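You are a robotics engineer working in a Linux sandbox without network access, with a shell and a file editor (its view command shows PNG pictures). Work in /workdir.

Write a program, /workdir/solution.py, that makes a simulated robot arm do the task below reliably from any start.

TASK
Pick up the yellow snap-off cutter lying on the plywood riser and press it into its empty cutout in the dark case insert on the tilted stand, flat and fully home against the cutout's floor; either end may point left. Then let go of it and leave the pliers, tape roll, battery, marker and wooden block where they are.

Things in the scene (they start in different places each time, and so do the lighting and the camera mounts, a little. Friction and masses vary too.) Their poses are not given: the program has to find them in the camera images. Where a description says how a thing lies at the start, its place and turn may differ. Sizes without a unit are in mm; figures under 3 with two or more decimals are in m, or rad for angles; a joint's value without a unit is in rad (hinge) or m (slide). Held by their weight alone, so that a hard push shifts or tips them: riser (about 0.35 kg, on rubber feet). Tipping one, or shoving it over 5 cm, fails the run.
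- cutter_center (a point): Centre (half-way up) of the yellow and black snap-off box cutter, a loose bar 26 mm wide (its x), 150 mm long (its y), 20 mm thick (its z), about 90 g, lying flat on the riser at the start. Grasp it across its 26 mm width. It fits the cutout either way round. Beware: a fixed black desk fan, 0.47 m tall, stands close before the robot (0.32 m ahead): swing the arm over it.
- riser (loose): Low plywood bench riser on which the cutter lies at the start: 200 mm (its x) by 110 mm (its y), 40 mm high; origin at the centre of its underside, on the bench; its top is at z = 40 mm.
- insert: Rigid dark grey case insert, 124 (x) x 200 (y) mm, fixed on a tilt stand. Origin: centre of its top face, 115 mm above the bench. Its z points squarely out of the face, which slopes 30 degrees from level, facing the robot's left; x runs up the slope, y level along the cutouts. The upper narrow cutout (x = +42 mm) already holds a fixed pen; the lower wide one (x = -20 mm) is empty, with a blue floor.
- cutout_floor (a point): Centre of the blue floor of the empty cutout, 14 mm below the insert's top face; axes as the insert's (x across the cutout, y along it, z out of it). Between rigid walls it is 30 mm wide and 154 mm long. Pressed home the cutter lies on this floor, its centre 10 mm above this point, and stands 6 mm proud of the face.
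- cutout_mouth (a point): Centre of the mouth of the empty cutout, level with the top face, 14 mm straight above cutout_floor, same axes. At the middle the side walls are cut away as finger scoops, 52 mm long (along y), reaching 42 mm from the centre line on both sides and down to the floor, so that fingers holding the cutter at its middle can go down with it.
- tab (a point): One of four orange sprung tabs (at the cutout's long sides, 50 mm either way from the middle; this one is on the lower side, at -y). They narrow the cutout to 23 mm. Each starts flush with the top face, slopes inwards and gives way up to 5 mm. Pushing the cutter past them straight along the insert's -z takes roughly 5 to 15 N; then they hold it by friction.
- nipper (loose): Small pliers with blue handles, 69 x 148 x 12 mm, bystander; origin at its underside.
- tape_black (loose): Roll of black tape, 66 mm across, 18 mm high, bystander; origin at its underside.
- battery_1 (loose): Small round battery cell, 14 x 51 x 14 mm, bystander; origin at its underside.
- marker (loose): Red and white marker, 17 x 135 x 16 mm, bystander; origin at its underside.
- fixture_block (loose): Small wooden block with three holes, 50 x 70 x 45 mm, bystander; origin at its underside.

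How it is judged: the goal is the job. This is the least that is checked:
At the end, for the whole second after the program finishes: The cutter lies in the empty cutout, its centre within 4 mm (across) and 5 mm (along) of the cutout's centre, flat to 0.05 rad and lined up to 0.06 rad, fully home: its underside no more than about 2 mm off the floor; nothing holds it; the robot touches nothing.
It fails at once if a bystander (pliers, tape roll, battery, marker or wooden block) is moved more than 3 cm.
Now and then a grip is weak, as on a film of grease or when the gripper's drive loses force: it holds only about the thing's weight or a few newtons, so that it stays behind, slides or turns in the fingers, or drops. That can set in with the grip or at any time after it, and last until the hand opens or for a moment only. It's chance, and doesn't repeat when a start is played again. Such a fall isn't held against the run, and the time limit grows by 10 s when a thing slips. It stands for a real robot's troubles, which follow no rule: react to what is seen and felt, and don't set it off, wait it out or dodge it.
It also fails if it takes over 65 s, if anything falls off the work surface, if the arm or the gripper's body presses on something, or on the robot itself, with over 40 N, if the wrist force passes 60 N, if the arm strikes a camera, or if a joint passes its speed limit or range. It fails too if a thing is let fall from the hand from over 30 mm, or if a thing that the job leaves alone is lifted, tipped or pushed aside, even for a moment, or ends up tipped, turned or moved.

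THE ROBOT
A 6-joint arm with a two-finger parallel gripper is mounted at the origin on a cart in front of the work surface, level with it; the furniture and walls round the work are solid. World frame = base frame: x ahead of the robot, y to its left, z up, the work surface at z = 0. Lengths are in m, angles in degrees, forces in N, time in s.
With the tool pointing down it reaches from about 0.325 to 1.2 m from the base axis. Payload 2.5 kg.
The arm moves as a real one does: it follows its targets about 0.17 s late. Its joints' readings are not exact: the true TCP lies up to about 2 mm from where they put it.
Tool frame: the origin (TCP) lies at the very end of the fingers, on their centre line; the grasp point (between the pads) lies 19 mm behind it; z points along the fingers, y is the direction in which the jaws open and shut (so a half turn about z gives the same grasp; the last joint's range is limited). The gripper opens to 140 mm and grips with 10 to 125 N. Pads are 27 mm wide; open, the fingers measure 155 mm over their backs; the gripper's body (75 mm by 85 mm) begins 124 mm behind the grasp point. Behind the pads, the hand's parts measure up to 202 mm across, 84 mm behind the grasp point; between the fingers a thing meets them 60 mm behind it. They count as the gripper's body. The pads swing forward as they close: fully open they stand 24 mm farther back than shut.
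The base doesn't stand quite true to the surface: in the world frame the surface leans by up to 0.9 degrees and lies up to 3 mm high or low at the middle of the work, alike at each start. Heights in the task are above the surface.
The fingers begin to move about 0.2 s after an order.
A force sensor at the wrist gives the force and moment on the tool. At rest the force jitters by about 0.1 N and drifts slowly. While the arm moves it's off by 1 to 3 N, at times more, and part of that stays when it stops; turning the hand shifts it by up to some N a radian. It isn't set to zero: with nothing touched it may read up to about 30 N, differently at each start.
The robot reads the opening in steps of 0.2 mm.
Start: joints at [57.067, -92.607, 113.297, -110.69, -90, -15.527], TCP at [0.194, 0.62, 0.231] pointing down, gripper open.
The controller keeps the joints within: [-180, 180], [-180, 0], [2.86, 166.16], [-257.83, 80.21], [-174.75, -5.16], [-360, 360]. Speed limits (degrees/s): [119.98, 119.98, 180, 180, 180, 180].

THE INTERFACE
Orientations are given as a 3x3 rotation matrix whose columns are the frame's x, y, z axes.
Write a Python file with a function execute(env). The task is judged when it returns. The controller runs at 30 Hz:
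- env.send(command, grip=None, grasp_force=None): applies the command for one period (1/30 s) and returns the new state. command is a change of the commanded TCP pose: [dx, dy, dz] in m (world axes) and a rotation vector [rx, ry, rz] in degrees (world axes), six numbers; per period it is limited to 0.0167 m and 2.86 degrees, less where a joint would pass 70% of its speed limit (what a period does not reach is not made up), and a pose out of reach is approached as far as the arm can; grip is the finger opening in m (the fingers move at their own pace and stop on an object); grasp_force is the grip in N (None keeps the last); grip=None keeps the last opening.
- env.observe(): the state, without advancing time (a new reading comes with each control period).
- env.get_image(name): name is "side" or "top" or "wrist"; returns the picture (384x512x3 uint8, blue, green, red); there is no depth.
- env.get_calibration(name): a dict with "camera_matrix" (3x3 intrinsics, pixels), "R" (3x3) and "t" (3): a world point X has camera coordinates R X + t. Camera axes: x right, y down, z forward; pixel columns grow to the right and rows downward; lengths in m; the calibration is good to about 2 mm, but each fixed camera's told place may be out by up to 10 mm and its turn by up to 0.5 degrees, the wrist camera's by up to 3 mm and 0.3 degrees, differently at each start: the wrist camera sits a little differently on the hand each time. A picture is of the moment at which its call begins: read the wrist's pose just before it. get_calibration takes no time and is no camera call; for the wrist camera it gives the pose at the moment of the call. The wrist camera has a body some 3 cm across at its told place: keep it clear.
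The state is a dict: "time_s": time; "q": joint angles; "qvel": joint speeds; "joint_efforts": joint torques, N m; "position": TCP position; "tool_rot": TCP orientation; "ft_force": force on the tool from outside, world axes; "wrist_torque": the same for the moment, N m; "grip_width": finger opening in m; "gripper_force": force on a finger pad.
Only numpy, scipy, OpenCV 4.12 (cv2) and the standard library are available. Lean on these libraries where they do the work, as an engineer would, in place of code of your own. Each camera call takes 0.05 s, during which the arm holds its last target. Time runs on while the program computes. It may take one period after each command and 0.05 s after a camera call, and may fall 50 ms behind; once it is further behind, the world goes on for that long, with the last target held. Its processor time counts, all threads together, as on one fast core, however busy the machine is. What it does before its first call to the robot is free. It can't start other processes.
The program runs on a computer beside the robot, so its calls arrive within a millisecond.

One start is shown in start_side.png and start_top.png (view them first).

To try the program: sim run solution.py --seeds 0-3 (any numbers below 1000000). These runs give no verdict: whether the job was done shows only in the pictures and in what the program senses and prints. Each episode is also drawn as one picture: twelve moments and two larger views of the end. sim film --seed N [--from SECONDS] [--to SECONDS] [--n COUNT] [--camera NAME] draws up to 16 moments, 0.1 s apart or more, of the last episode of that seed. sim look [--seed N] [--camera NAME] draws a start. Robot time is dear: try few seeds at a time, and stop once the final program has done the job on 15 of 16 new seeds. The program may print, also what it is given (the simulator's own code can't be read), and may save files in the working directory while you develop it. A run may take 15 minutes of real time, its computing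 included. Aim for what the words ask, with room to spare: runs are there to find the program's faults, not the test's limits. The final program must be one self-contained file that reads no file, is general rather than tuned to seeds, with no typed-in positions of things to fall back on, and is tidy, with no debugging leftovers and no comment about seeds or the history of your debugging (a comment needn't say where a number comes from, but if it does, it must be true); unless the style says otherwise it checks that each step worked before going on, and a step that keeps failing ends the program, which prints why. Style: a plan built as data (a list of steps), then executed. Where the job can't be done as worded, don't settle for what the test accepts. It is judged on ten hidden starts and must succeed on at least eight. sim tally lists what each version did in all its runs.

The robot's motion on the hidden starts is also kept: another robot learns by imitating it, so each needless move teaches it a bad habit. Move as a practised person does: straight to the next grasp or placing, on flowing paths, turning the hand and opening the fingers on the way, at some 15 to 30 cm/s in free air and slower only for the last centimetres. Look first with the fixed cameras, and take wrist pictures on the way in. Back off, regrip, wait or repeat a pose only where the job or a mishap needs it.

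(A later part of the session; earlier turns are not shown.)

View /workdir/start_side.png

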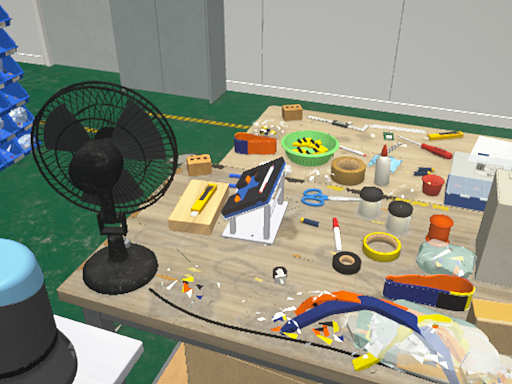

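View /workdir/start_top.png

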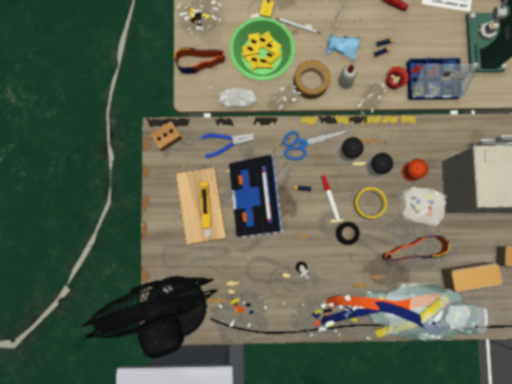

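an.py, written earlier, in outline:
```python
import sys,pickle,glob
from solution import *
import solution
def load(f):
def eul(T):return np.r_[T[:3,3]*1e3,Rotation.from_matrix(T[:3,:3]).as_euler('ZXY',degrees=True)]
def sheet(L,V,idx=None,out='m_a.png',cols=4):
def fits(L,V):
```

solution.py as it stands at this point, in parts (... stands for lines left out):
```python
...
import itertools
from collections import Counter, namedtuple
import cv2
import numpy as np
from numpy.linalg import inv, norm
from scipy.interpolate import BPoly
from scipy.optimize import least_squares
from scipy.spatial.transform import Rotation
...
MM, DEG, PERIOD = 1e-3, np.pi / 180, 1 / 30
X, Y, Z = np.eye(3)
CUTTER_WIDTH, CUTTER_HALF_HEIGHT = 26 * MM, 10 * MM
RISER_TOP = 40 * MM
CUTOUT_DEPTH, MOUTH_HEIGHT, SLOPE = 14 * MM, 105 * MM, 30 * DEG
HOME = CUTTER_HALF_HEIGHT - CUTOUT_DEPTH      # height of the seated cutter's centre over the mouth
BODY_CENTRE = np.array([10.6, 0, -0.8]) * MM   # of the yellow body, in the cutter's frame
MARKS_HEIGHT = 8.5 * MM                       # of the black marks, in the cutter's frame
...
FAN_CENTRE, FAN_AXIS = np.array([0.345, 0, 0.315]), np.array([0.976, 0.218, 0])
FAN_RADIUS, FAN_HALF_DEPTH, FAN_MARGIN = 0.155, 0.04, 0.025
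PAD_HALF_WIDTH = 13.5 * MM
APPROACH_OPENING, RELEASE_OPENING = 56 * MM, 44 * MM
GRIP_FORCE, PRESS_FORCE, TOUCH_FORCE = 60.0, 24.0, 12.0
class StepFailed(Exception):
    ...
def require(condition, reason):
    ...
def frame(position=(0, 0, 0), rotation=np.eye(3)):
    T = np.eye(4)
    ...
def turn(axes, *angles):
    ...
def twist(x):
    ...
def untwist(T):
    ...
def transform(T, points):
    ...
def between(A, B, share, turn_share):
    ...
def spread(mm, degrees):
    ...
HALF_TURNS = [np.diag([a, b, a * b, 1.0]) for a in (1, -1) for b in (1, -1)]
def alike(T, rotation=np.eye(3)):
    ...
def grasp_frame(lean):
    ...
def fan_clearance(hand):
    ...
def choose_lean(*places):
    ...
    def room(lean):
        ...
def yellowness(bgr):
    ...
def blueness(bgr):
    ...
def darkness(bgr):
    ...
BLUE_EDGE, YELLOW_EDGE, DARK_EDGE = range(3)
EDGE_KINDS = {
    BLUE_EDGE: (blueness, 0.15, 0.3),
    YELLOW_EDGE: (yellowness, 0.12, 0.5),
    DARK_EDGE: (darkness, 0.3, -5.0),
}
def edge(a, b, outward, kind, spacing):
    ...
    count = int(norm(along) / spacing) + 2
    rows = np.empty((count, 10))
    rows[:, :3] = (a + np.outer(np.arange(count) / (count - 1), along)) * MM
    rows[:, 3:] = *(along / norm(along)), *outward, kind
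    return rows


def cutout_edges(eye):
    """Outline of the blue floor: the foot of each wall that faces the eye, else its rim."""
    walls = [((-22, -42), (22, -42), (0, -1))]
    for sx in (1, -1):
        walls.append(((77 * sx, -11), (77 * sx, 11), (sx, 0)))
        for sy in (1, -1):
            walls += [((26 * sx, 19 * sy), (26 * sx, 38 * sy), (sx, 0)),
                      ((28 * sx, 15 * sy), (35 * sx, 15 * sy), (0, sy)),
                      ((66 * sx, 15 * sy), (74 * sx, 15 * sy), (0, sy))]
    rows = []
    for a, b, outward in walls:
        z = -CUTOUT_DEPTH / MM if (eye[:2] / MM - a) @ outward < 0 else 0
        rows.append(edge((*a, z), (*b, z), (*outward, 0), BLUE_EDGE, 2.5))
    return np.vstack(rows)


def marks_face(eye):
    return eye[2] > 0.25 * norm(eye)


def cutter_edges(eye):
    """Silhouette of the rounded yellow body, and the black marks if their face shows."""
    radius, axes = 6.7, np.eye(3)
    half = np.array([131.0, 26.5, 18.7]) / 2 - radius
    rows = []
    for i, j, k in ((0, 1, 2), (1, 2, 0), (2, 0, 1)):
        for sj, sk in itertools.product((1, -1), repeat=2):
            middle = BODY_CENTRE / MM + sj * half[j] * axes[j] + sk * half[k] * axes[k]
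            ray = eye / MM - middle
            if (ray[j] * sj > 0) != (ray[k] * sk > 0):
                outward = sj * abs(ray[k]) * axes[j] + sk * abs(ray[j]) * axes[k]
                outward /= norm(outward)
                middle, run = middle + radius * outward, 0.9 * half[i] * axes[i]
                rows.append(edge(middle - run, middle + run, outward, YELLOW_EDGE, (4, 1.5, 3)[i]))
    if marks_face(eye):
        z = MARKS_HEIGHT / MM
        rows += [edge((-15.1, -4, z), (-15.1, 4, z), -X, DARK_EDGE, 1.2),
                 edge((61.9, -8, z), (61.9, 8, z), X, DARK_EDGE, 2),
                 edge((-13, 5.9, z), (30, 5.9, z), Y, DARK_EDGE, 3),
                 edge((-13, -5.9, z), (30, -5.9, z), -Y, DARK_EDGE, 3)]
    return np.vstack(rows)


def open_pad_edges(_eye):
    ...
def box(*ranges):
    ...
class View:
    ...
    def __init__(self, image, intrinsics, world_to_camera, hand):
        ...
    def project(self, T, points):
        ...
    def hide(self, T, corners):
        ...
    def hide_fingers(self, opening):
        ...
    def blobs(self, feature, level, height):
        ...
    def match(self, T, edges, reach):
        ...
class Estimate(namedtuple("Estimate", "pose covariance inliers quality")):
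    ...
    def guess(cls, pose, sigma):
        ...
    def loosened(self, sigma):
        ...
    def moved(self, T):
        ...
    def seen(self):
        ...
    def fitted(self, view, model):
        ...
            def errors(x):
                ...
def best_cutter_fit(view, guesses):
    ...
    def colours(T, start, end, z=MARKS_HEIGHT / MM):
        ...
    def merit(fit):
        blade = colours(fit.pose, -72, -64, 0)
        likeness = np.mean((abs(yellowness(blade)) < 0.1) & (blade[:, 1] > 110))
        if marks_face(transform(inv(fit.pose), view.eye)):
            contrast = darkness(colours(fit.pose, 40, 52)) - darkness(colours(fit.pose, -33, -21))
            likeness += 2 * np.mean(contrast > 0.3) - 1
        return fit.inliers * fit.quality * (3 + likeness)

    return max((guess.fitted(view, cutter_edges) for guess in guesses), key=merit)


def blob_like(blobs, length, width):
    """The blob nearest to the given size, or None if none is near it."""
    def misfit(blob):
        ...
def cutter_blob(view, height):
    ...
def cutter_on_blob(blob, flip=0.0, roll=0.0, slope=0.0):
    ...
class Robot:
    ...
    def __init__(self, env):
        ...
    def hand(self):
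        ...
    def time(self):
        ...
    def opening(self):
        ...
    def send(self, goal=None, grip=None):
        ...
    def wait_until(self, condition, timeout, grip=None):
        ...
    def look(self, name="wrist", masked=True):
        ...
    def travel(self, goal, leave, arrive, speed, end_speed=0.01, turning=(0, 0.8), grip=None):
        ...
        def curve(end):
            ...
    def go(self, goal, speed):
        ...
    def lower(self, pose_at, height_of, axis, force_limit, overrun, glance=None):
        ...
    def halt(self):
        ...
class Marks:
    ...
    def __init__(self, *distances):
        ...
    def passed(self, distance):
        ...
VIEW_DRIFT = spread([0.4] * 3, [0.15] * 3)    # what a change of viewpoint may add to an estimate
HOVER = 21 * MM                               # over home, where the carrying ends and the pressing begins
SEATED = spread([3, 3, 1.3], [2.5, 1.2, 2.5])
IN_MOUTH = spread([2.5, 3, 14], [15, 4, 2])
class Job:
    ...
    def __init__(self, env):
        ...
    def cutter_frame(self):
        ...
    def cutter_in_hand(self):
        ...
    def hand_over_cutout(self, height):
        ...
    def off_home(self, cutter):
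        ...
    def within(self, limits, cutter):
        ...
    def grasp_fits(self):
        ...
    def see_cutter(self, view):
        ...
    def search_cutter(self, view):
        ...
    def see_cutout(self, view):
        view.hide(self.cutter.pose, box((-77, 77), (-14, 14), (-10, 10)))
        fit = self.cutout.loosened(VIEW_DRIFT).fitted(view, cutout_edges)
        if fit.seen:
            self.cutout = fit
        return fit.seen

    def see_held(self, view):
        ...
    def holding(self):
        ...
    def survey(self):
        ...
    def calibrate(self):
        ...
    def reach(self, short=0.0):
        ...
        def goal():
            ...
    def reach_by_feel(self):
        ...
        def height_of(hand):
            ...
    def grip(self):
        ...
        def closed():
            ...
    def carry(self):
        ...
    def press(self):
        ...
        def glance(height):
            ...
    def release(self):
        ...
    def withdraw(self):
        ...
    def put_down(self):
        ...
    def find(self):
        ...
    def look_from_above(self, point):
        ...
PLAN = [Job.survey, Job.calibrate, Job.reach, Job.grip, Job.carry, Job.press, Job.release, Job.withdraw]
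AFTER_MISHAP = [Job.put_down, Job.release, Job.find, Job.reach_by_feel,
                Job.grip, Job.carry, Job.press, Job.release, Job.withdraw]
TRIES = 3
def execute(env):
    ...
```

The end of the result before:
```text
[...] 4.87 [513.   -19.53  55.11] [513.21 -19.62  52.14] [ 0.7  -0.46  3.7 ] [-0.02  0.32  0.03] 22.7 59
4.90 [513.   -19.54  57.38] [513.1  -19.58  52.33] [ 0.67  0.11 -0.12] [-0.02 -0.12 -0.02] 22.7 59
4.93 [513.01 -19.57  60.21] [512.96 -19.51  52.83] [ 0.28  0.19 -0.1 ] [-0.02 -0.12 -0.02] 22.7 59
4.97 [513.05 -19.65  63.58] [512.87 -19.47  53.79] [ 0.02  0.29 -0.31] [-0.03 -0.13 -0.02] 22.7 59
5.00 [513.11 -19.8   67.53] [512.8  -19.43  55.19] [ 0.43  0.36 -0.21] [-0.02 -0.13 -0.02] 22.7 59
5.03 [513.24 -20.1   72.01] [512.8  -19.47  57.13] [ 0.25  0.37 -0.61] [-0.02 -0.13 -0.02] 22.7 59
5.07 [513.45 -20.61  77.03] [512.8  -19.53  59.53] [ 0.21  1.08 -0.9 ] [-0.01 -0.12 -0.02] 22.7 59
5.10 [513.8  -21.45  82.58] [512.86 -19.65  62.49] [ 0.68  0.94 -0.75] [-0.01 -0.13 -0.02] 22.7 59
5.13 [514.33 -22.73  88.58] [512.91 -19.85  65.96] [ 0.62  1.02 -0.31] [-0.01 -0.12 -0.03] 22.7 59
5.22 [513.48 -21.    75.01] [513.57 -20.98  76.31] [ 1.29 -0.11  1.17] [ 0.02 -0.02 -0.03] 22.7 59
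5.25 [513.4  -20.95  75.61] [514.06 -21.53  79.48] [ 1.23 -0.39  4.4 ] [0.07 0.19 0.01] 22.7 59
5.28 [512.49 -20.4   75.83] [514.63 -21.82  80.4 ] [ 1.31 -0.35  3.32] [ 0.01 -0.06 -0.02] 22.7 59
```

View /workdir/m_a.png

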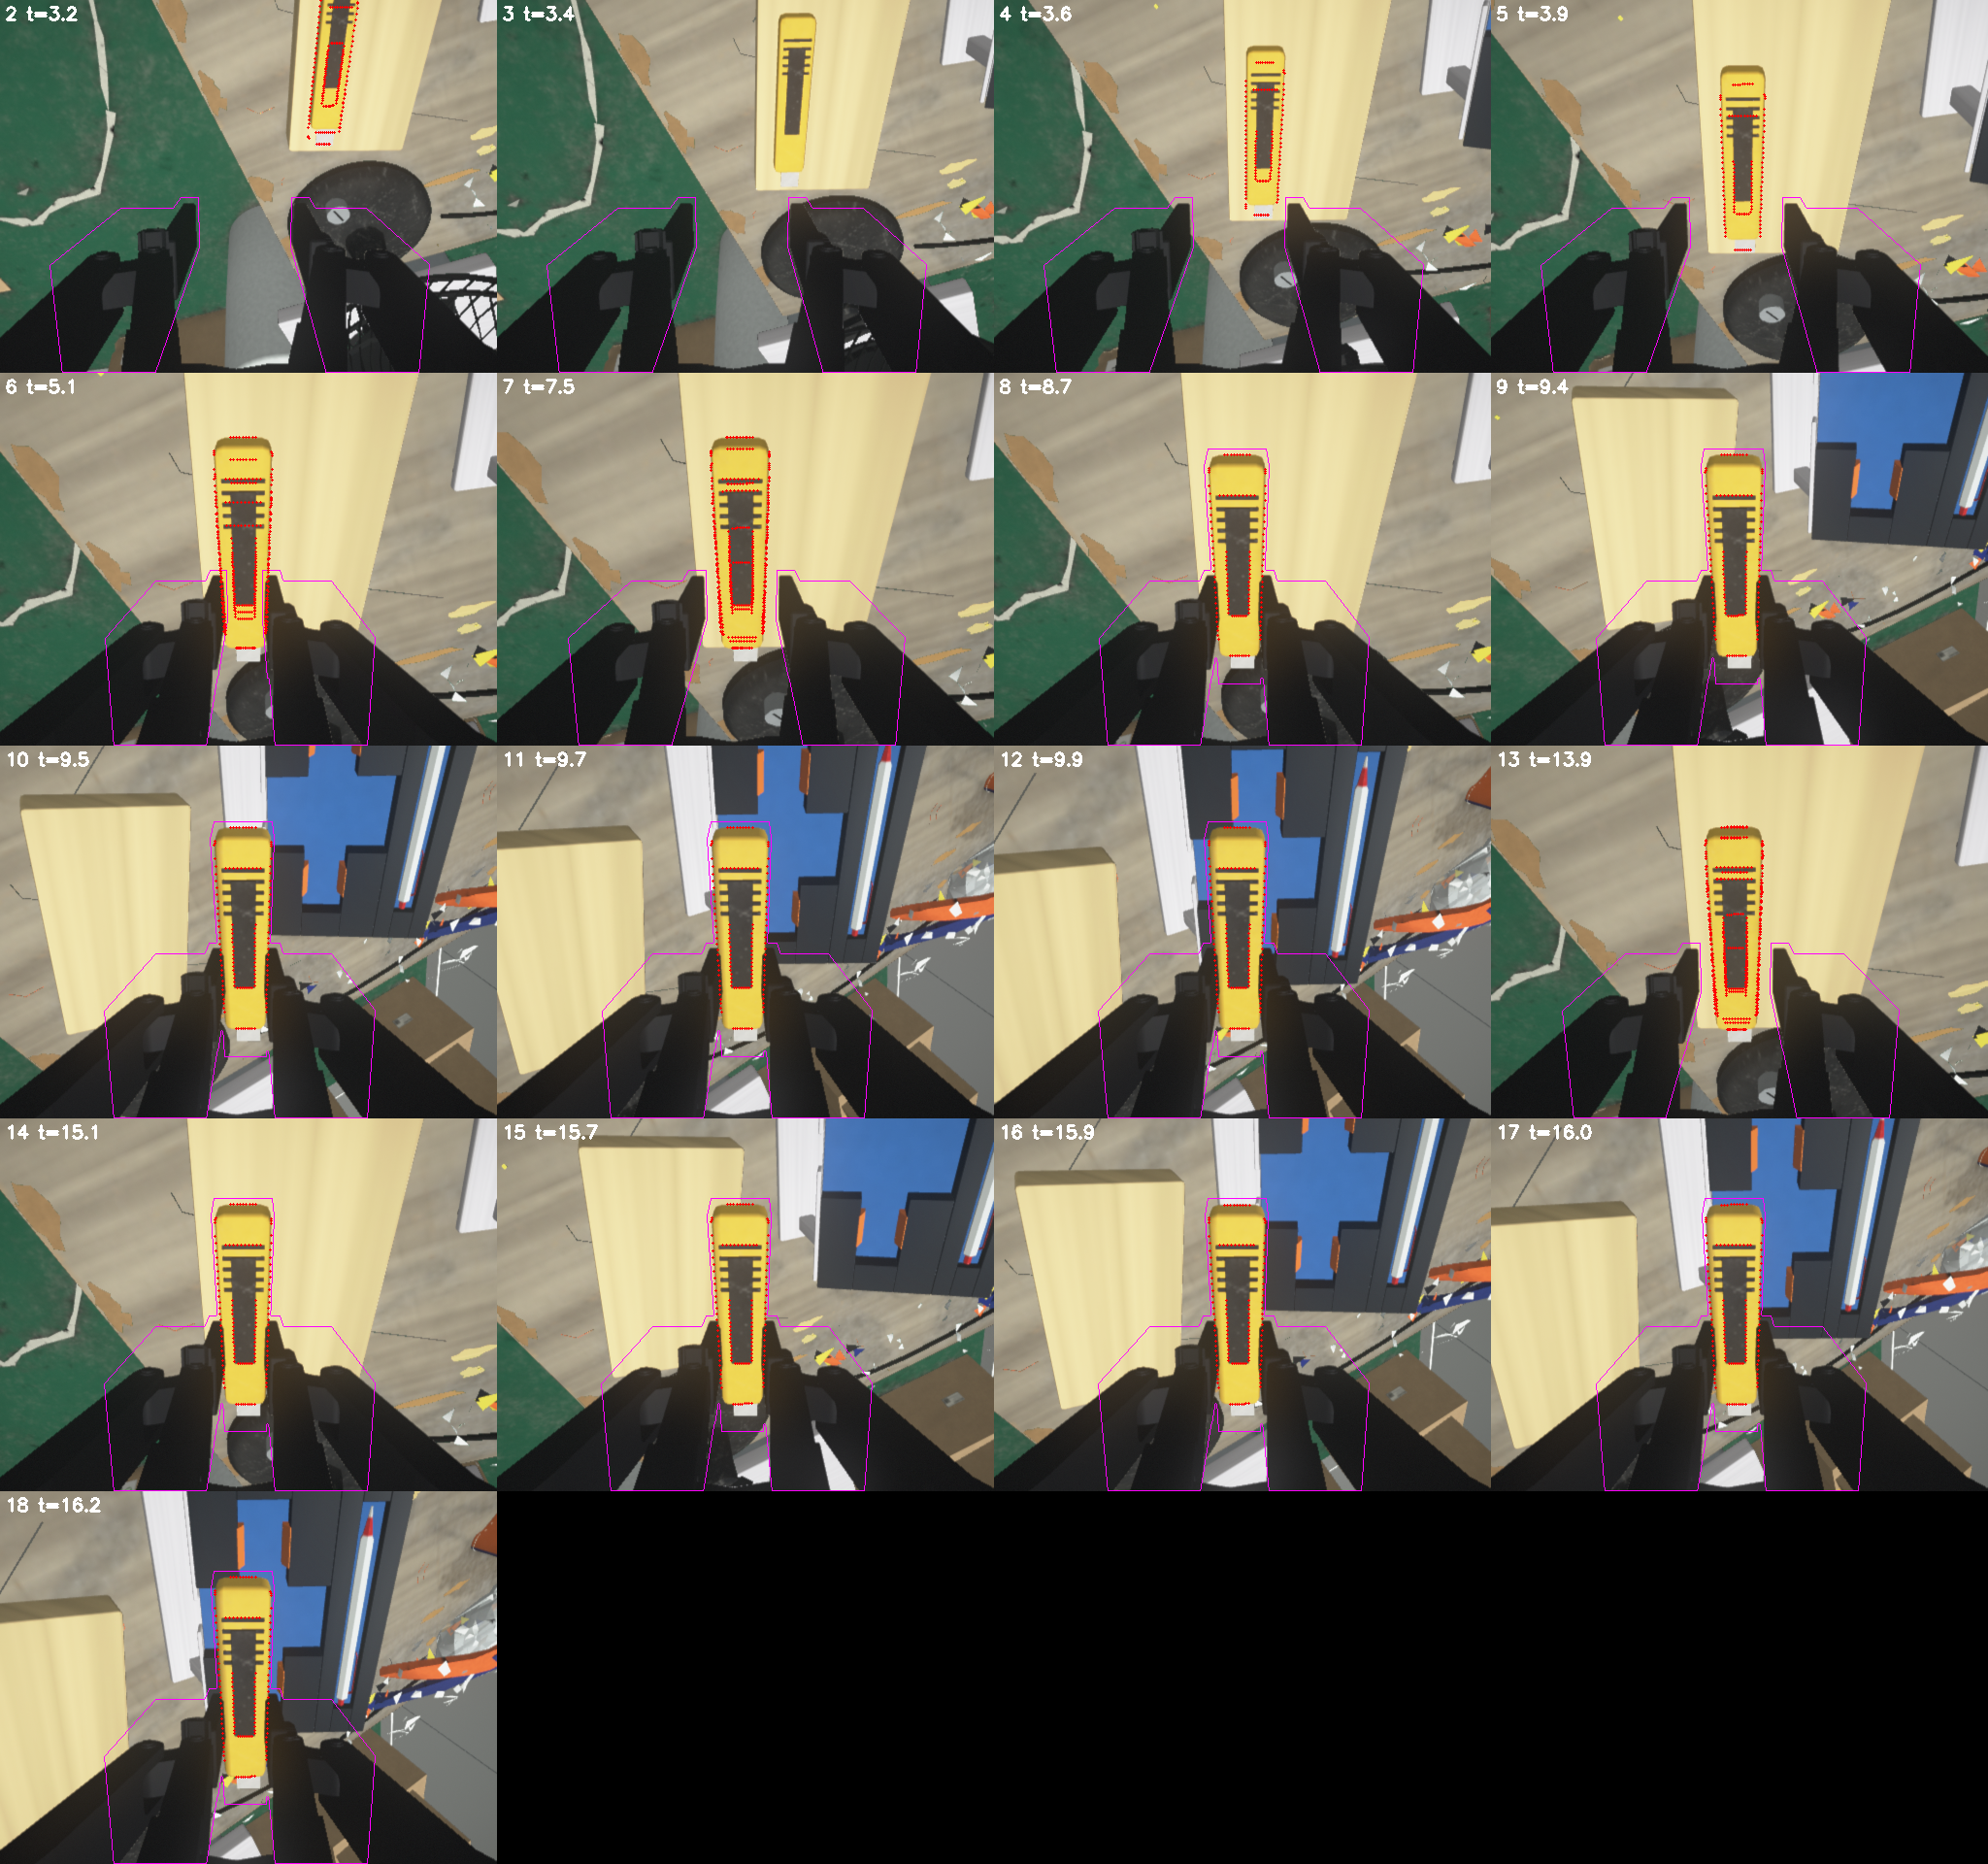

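```bash
cd /workdir; cat > t4.py <<'E'
from an import *
o=[]
for f,i in (('14874',7),('15034',7),('15105',7),('15034',12),('15105',12)):
    L,V=load(glob.glob(f'd/run_{f}*')[0]);o.append(cv2.resize(V[i].image[60:330,205:295],None,fx=4,fy=4,interpolation=cv2.INTER_CUBIC))
cv2.imwrite('m_a.png',np.hstack(o))
E
python3 t4.py
```

View /workdir/m_a.png

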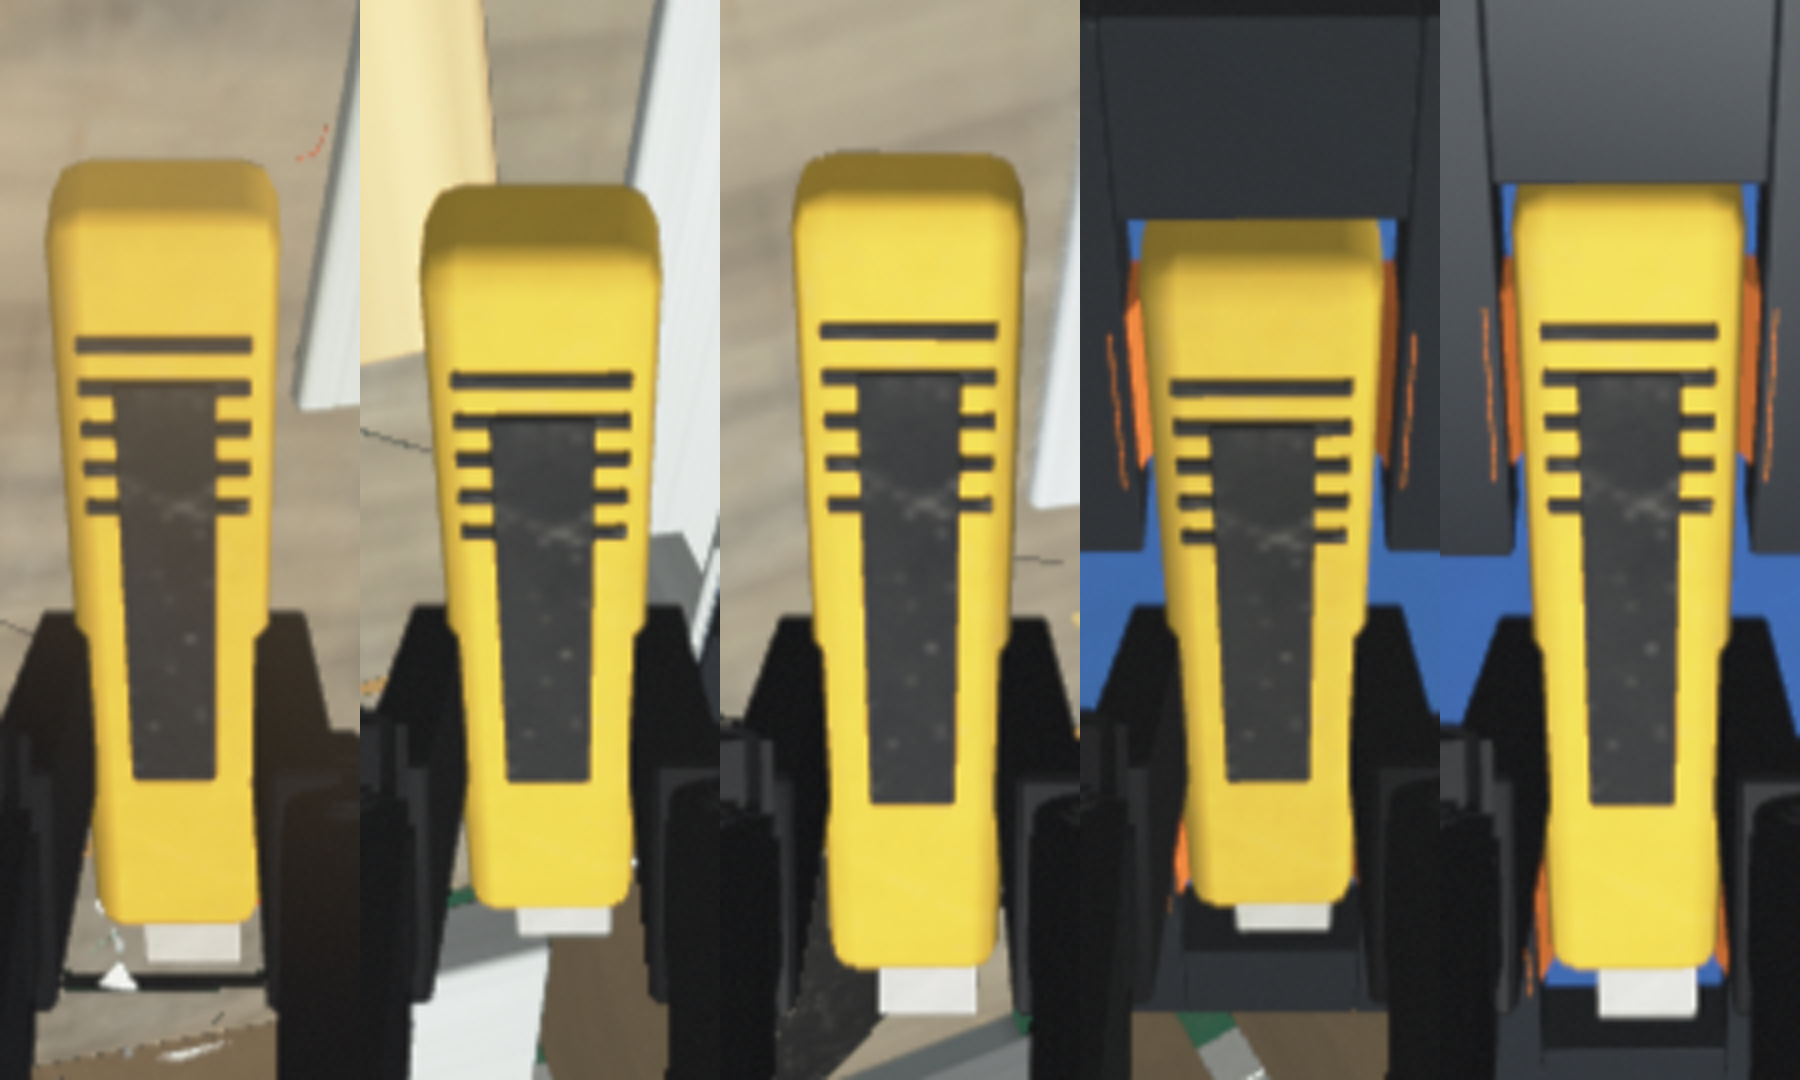

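```bash
cd /workdir; cat > jf.py <<'E'
from an import *
import sys
I3=np.eye(3)
def Ln(a,b,o,k,n):return np.c_[np.linspace(a,b,n)*MM,np.tile(np.r_[np.subtract(b,a)/norm(np.subtract(b,a)),o,k],(n,1))]
def lines(eye,d,sel,seated):
    r=d['r'];eye=eye/MM;mid=np.array([(d['x0']+d['x1'])/2,0,d['zc']]);half=np.array([d['x1']-d['x0'],d['w'],d['h']])/2-r
    E=[]
    for i,j,k in ((0,1,2),(1,2,0)):
        for sj,sk in itertools.product((1,-1),repeat=2):
            c=mid+sj*half[j]*I3[j]+sk*half[k]*I3[k];v=eye-c
            v0=sel/MM-(np.array([10,0,0])+sj*[61,9,6][j]*I3[j]+sk*[61,9,6][k]*I3[k])
            if (v0[j]*sj>0)==(v0[k]*sk>0):continue
            if seated and i==1 and sk>0:continue
            m=sj*abs(v[k])*I3[j]+sk*abs(v[j])*I3[k];m/=norm(m);run=[55,6][i]*I3[i]
            E.append(Ln(c+r*m-run,c+r*m+run,m,1,[28,9][i]))
    z=d['zs']
    E+=[Ln((d['s0'],-4,z),(d['s0'],4,z),-X,2,8),Ln((d['s2'],-8,d['zr']),(d['s2'],8,d['zr']),X,2,10)]
    for s in (1,-1):E.append(Ln((-12,s*d['sw'],z),(30,s*d['sw'],z),s*Y,2,15))
    return np.vstack(E)
d0=dict(x0=-55.5,x1=75.5,w=26.5,h=18.7,r=6.5,zc=-.8,s0=-15.8,s2=61.2,sw=5.9,zs=8.5,zr=8.5,f=0,k1=0)
free=sys.argv[1].split(',');d0.update(eval('dict('+(sys.argv[2] if len(sys.argv)>2 else '')+')'))
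EP=[]
for f in ['14874','15034','15105','15110','15106']+sys.argv[3:]:
    L,V=load(glob.glob(f'd/run_{f}*')[0]);best={}
    for k,m,p,ft,dt in L['fits']:
        if m=='cutter_edges' and (k not in best or ft[2]>best[k][2]):best[k]=ft
    slot=[ft[0] for k,m,p,ft,dt in L['fits'] if m=='cutout_edges' and ft[3]>.6]
    lo={'15110':7,'15106':7}.get(f,2);V=[v for v in V if v.i>=lo and not(f=='15106' and v.i>12)]
    for v in V:v.hidden[:]=0;v.hide_fingers(v.opening)
    held=[v for v in V if v.opening<.03];ris=[v for v in V if v.opening>.03 and v.i<held[0].i]
    if f=='15106':
        G=[Estimate.guess(frame((dx*MM,0,0))@L['fits'][-1][2][0],spread([4,4,3],[.7,.7,2])).fitted(held[2],cutout_edges) for dx in range(-15,16,5)];slot=[max(G,key=lambda g:g.inliers).pose]
    seat=held.pop() if f!='15106' else None
    e=dict(f=f,P=[I for I in (np.eye(4),slot[-1],best[ris[-1].i][0],inv(held[-1].hand)@best[held[-1].i][0])],obs=[],seat=seat,probe=None)
    e['P'].append(e['P'][3])
    for v in ris:e['obs'].append((v,2))
    for v in held:e['obs'].append((v,3))
    if seat:e['obs'].append((seat,4))
    for v in held[1:]+([seat] if seat else []):
        w=View(v.image,v.intrinsics,v.world_to_camera,v.hand);w.hidden=v.hidden.copy();w.hide(v.hand@e['P'][3],box((-77,77),(-14,14),(-10,10)));w.i=v.i;e['obs'].append((w,1))
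    if seat:
        st=[(s['position'],s['tool_rot'],s['ft_force']@slot[-1][:3,0]) for T,s in L['steps'] if s['time_s']>seat.t+.6 and s['grip_width']<.03]
        if len(st)>60:
            F=np.array([a[2] for a in st]);F0=np.median(F[:8]);a=np.argmax(F-F0>7);b=np.argmax(F-F0<-7);e['probe']=frame((st[a][0]+st[b][0])/2,st[a][1])
    EP.append(e)
n=len(free);x=np.r_[[d0[k]*MM for k in free],np.zeros(30*len(EP))]
def geo(x,ie):
    d=dict(d0);d.update(zip(free,x[:n]/MM));e=EP[ie];P=[p@twist(x[n+30*ie+6*i:][:6]) for i,p in enumerate(e['P'])];o=[]
    for v,k in e['obs']:
        T=v.hand@P[0]@(inv(v.hand)@P[k] if k<3 else P[k]);T0=e['P'][k] if k<3 else v.hand@e['P'][k];sel=transform(inv(T0),v.eye)
        o.append((T,cutout_edges(sel) if k==1 else lines(transform(inv(T),v.eye),d,sel,k==4)))
    return d,P,o
def proj(v,T,Pt,d):
    u=v.project(T,Pt);c=v.intrinsics[:2,2];u=u-c;return c+u*(1+d['f']*1e-2+d['k1']*1e-1*((u/413)**2).sum(1,keepdims=True))
def cons(e,P):
    S_=P[1];nrm=S_[:3,:3]@turn('X',SLOPE)@Z;C=P[2];r=[(np.cross(nrm,C[:3,2])[:2])/(.15*DEG),[((S_[:3,3]-C[:3,3])@nrm-.055)/.0006]]
    r.append(untwist(P[0])/spread([.5]*3,[.17]*3));r.append(untwist(inv(P[3])@P[4])/spread([.15,.1,.15],[.05,.7,.05]))
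    if e['seat']:
        o=untwist(frame(-HOME*Z)@inv(S_)@e['seat'].hand@P[4]);r.append([(o[2]+.0001)/.00012,o[4]/(.12*DEG)])
    if e['probe'] is not None:r.append([(inv(S_)@e['probe']@P[4])[0,3]/.0001])
    return np.concatenate(r)
for reach in (5,4,3,2,2):
    H=np.zeros((len(x),)*2);g=np.zeros(len(x));allr=[];CS=[];B=[]
    for ie,e in enumerate(EP):
        d,P,o=geo(x,ie);M=[]
        for (v,k),(T,E) in zip(e['obs'],o):
            p,q,nn,_=v.match(T,E,reach);idx=np.array([np.argmin(abs(E[:,:3]-a).sum(1)) for a in p],int);M.append((idx,q,nn,E[idx,9]))
        def res(x):
            d,P,o=geo(x,ie);return np.concatenate([((proj(v,T,E[m[0],:3],d)-m[1])*m[2]).sum(1) for (v,k),(T,E),m in zip(e['obs'],o,M)]+[cons(e,P)])
        ids=list(range(n))+list(range(n+30*ie,n+30*ie+30));r=res(x);J=np.array([(res(x+1e-6*np.eye(len(x))[i])-r)/1e-6 for i in ids]).T
        N=sum(len(m[0]) for m in M);w=np.r_[1/(1+(r[:N]/(reach/4))**2)/.4**2,np.ones(len(r)-N)]
        grp=np.concatenate([3*i+m[3] for i,m in enumerate(M)]);G=np.zeros((len(r),len(np.unique(grp))));G[:N]=grp[:,None]==np.unique(grp)
        A=inv(G.T@(G*w[:,None])+np.eye(G.shape[1])/.2**2);bias=A@G.T@(w*r);JG=J.T@(G*w[:,None])
        H[np.ix_(ids,ids)]+=J.T@(J*w[:,None])-JG@A@JG.T;g[ids]+=J.T@(w*r)-JG@bias;allr.append((r-G@bias)[:N]);CS.append(r[N:]);B+=list(zip(np.unique(grp)%3,bias))
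    H+=np.eye(len(x))*1e3;x-=np.linalg.solve(H,g);allr=np.concatenate(allr)
print({k:round(float(v),2) for k,v in geo(x,0)[0].items()},'rms',np.sqrt(np.mean(allr.clip(-.6,.6)**2)).round(4),'cons',sum((c**2).sum() for c in CS).round(1));print('sd',np.sqrt(np.diag(inv(H)))[:n]/MM)
B=np.array(B);print('bias',[(B[B[:,0]==k,1].mean().round(2),B[B[:,0]==k,1].std().round(2)) for k in range(3)])
for ie,e in enumerate(EP):
    P=geo(x,ie)[1];print(e['f'],'mount',untwist(P[0])*S,'slot',eul(P[1]),'cut',eul(P[2]),CS[ie][[0,1,2]],CS[ie][15:])
E
export OMP_NUM_THREADS=1; python3 jf.py x0,x1,w,h,r,zc,s0,s2,sw,zs,zr > o1 & python3 jf.py x0,x1,w,h,r,zc,s0,s2,sw,zs,zr,f,k1 >o2 & python3 jf.py x0,x1,r,s0,s2,sw,zs,zr w=26,h=20,zc=0 > o3; wait; cat o1 o2 o3
```

```text
Traceback (most recent call last):
  File "/workdir/jf.py", line 28, in <module>
    lo={'15110':7,'15106':7}.get(f,2);V=[v for v in V if v.i>=lo and not(f=='15106' and v.i>12)]
                                                         ^^^
AttributeError: 'View' object has no attribute 'i'
Traceback (most recent call last):
  File "/workdir/jf.py", line 28, in <module>
    lo={'15110':7,'15106':7}.get(f,2);V=[v for v in V if v.i>=lo and not(f=='15106' and v.i>12)]
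                                                         ^^^
AttributeError: 'View' object has no attribute 'i'
Traceback (most recent call last):
  File "/workdir/jf.py", line 28, in <module>
    lo={'15110':7,'15106':7}.get(f,2);V=[v for v in V if v.i>=lo and not(f=='15106' and v.i>12)]
                                                         ^^^
AttributeError: 'View' object has no attribute 'i'
```

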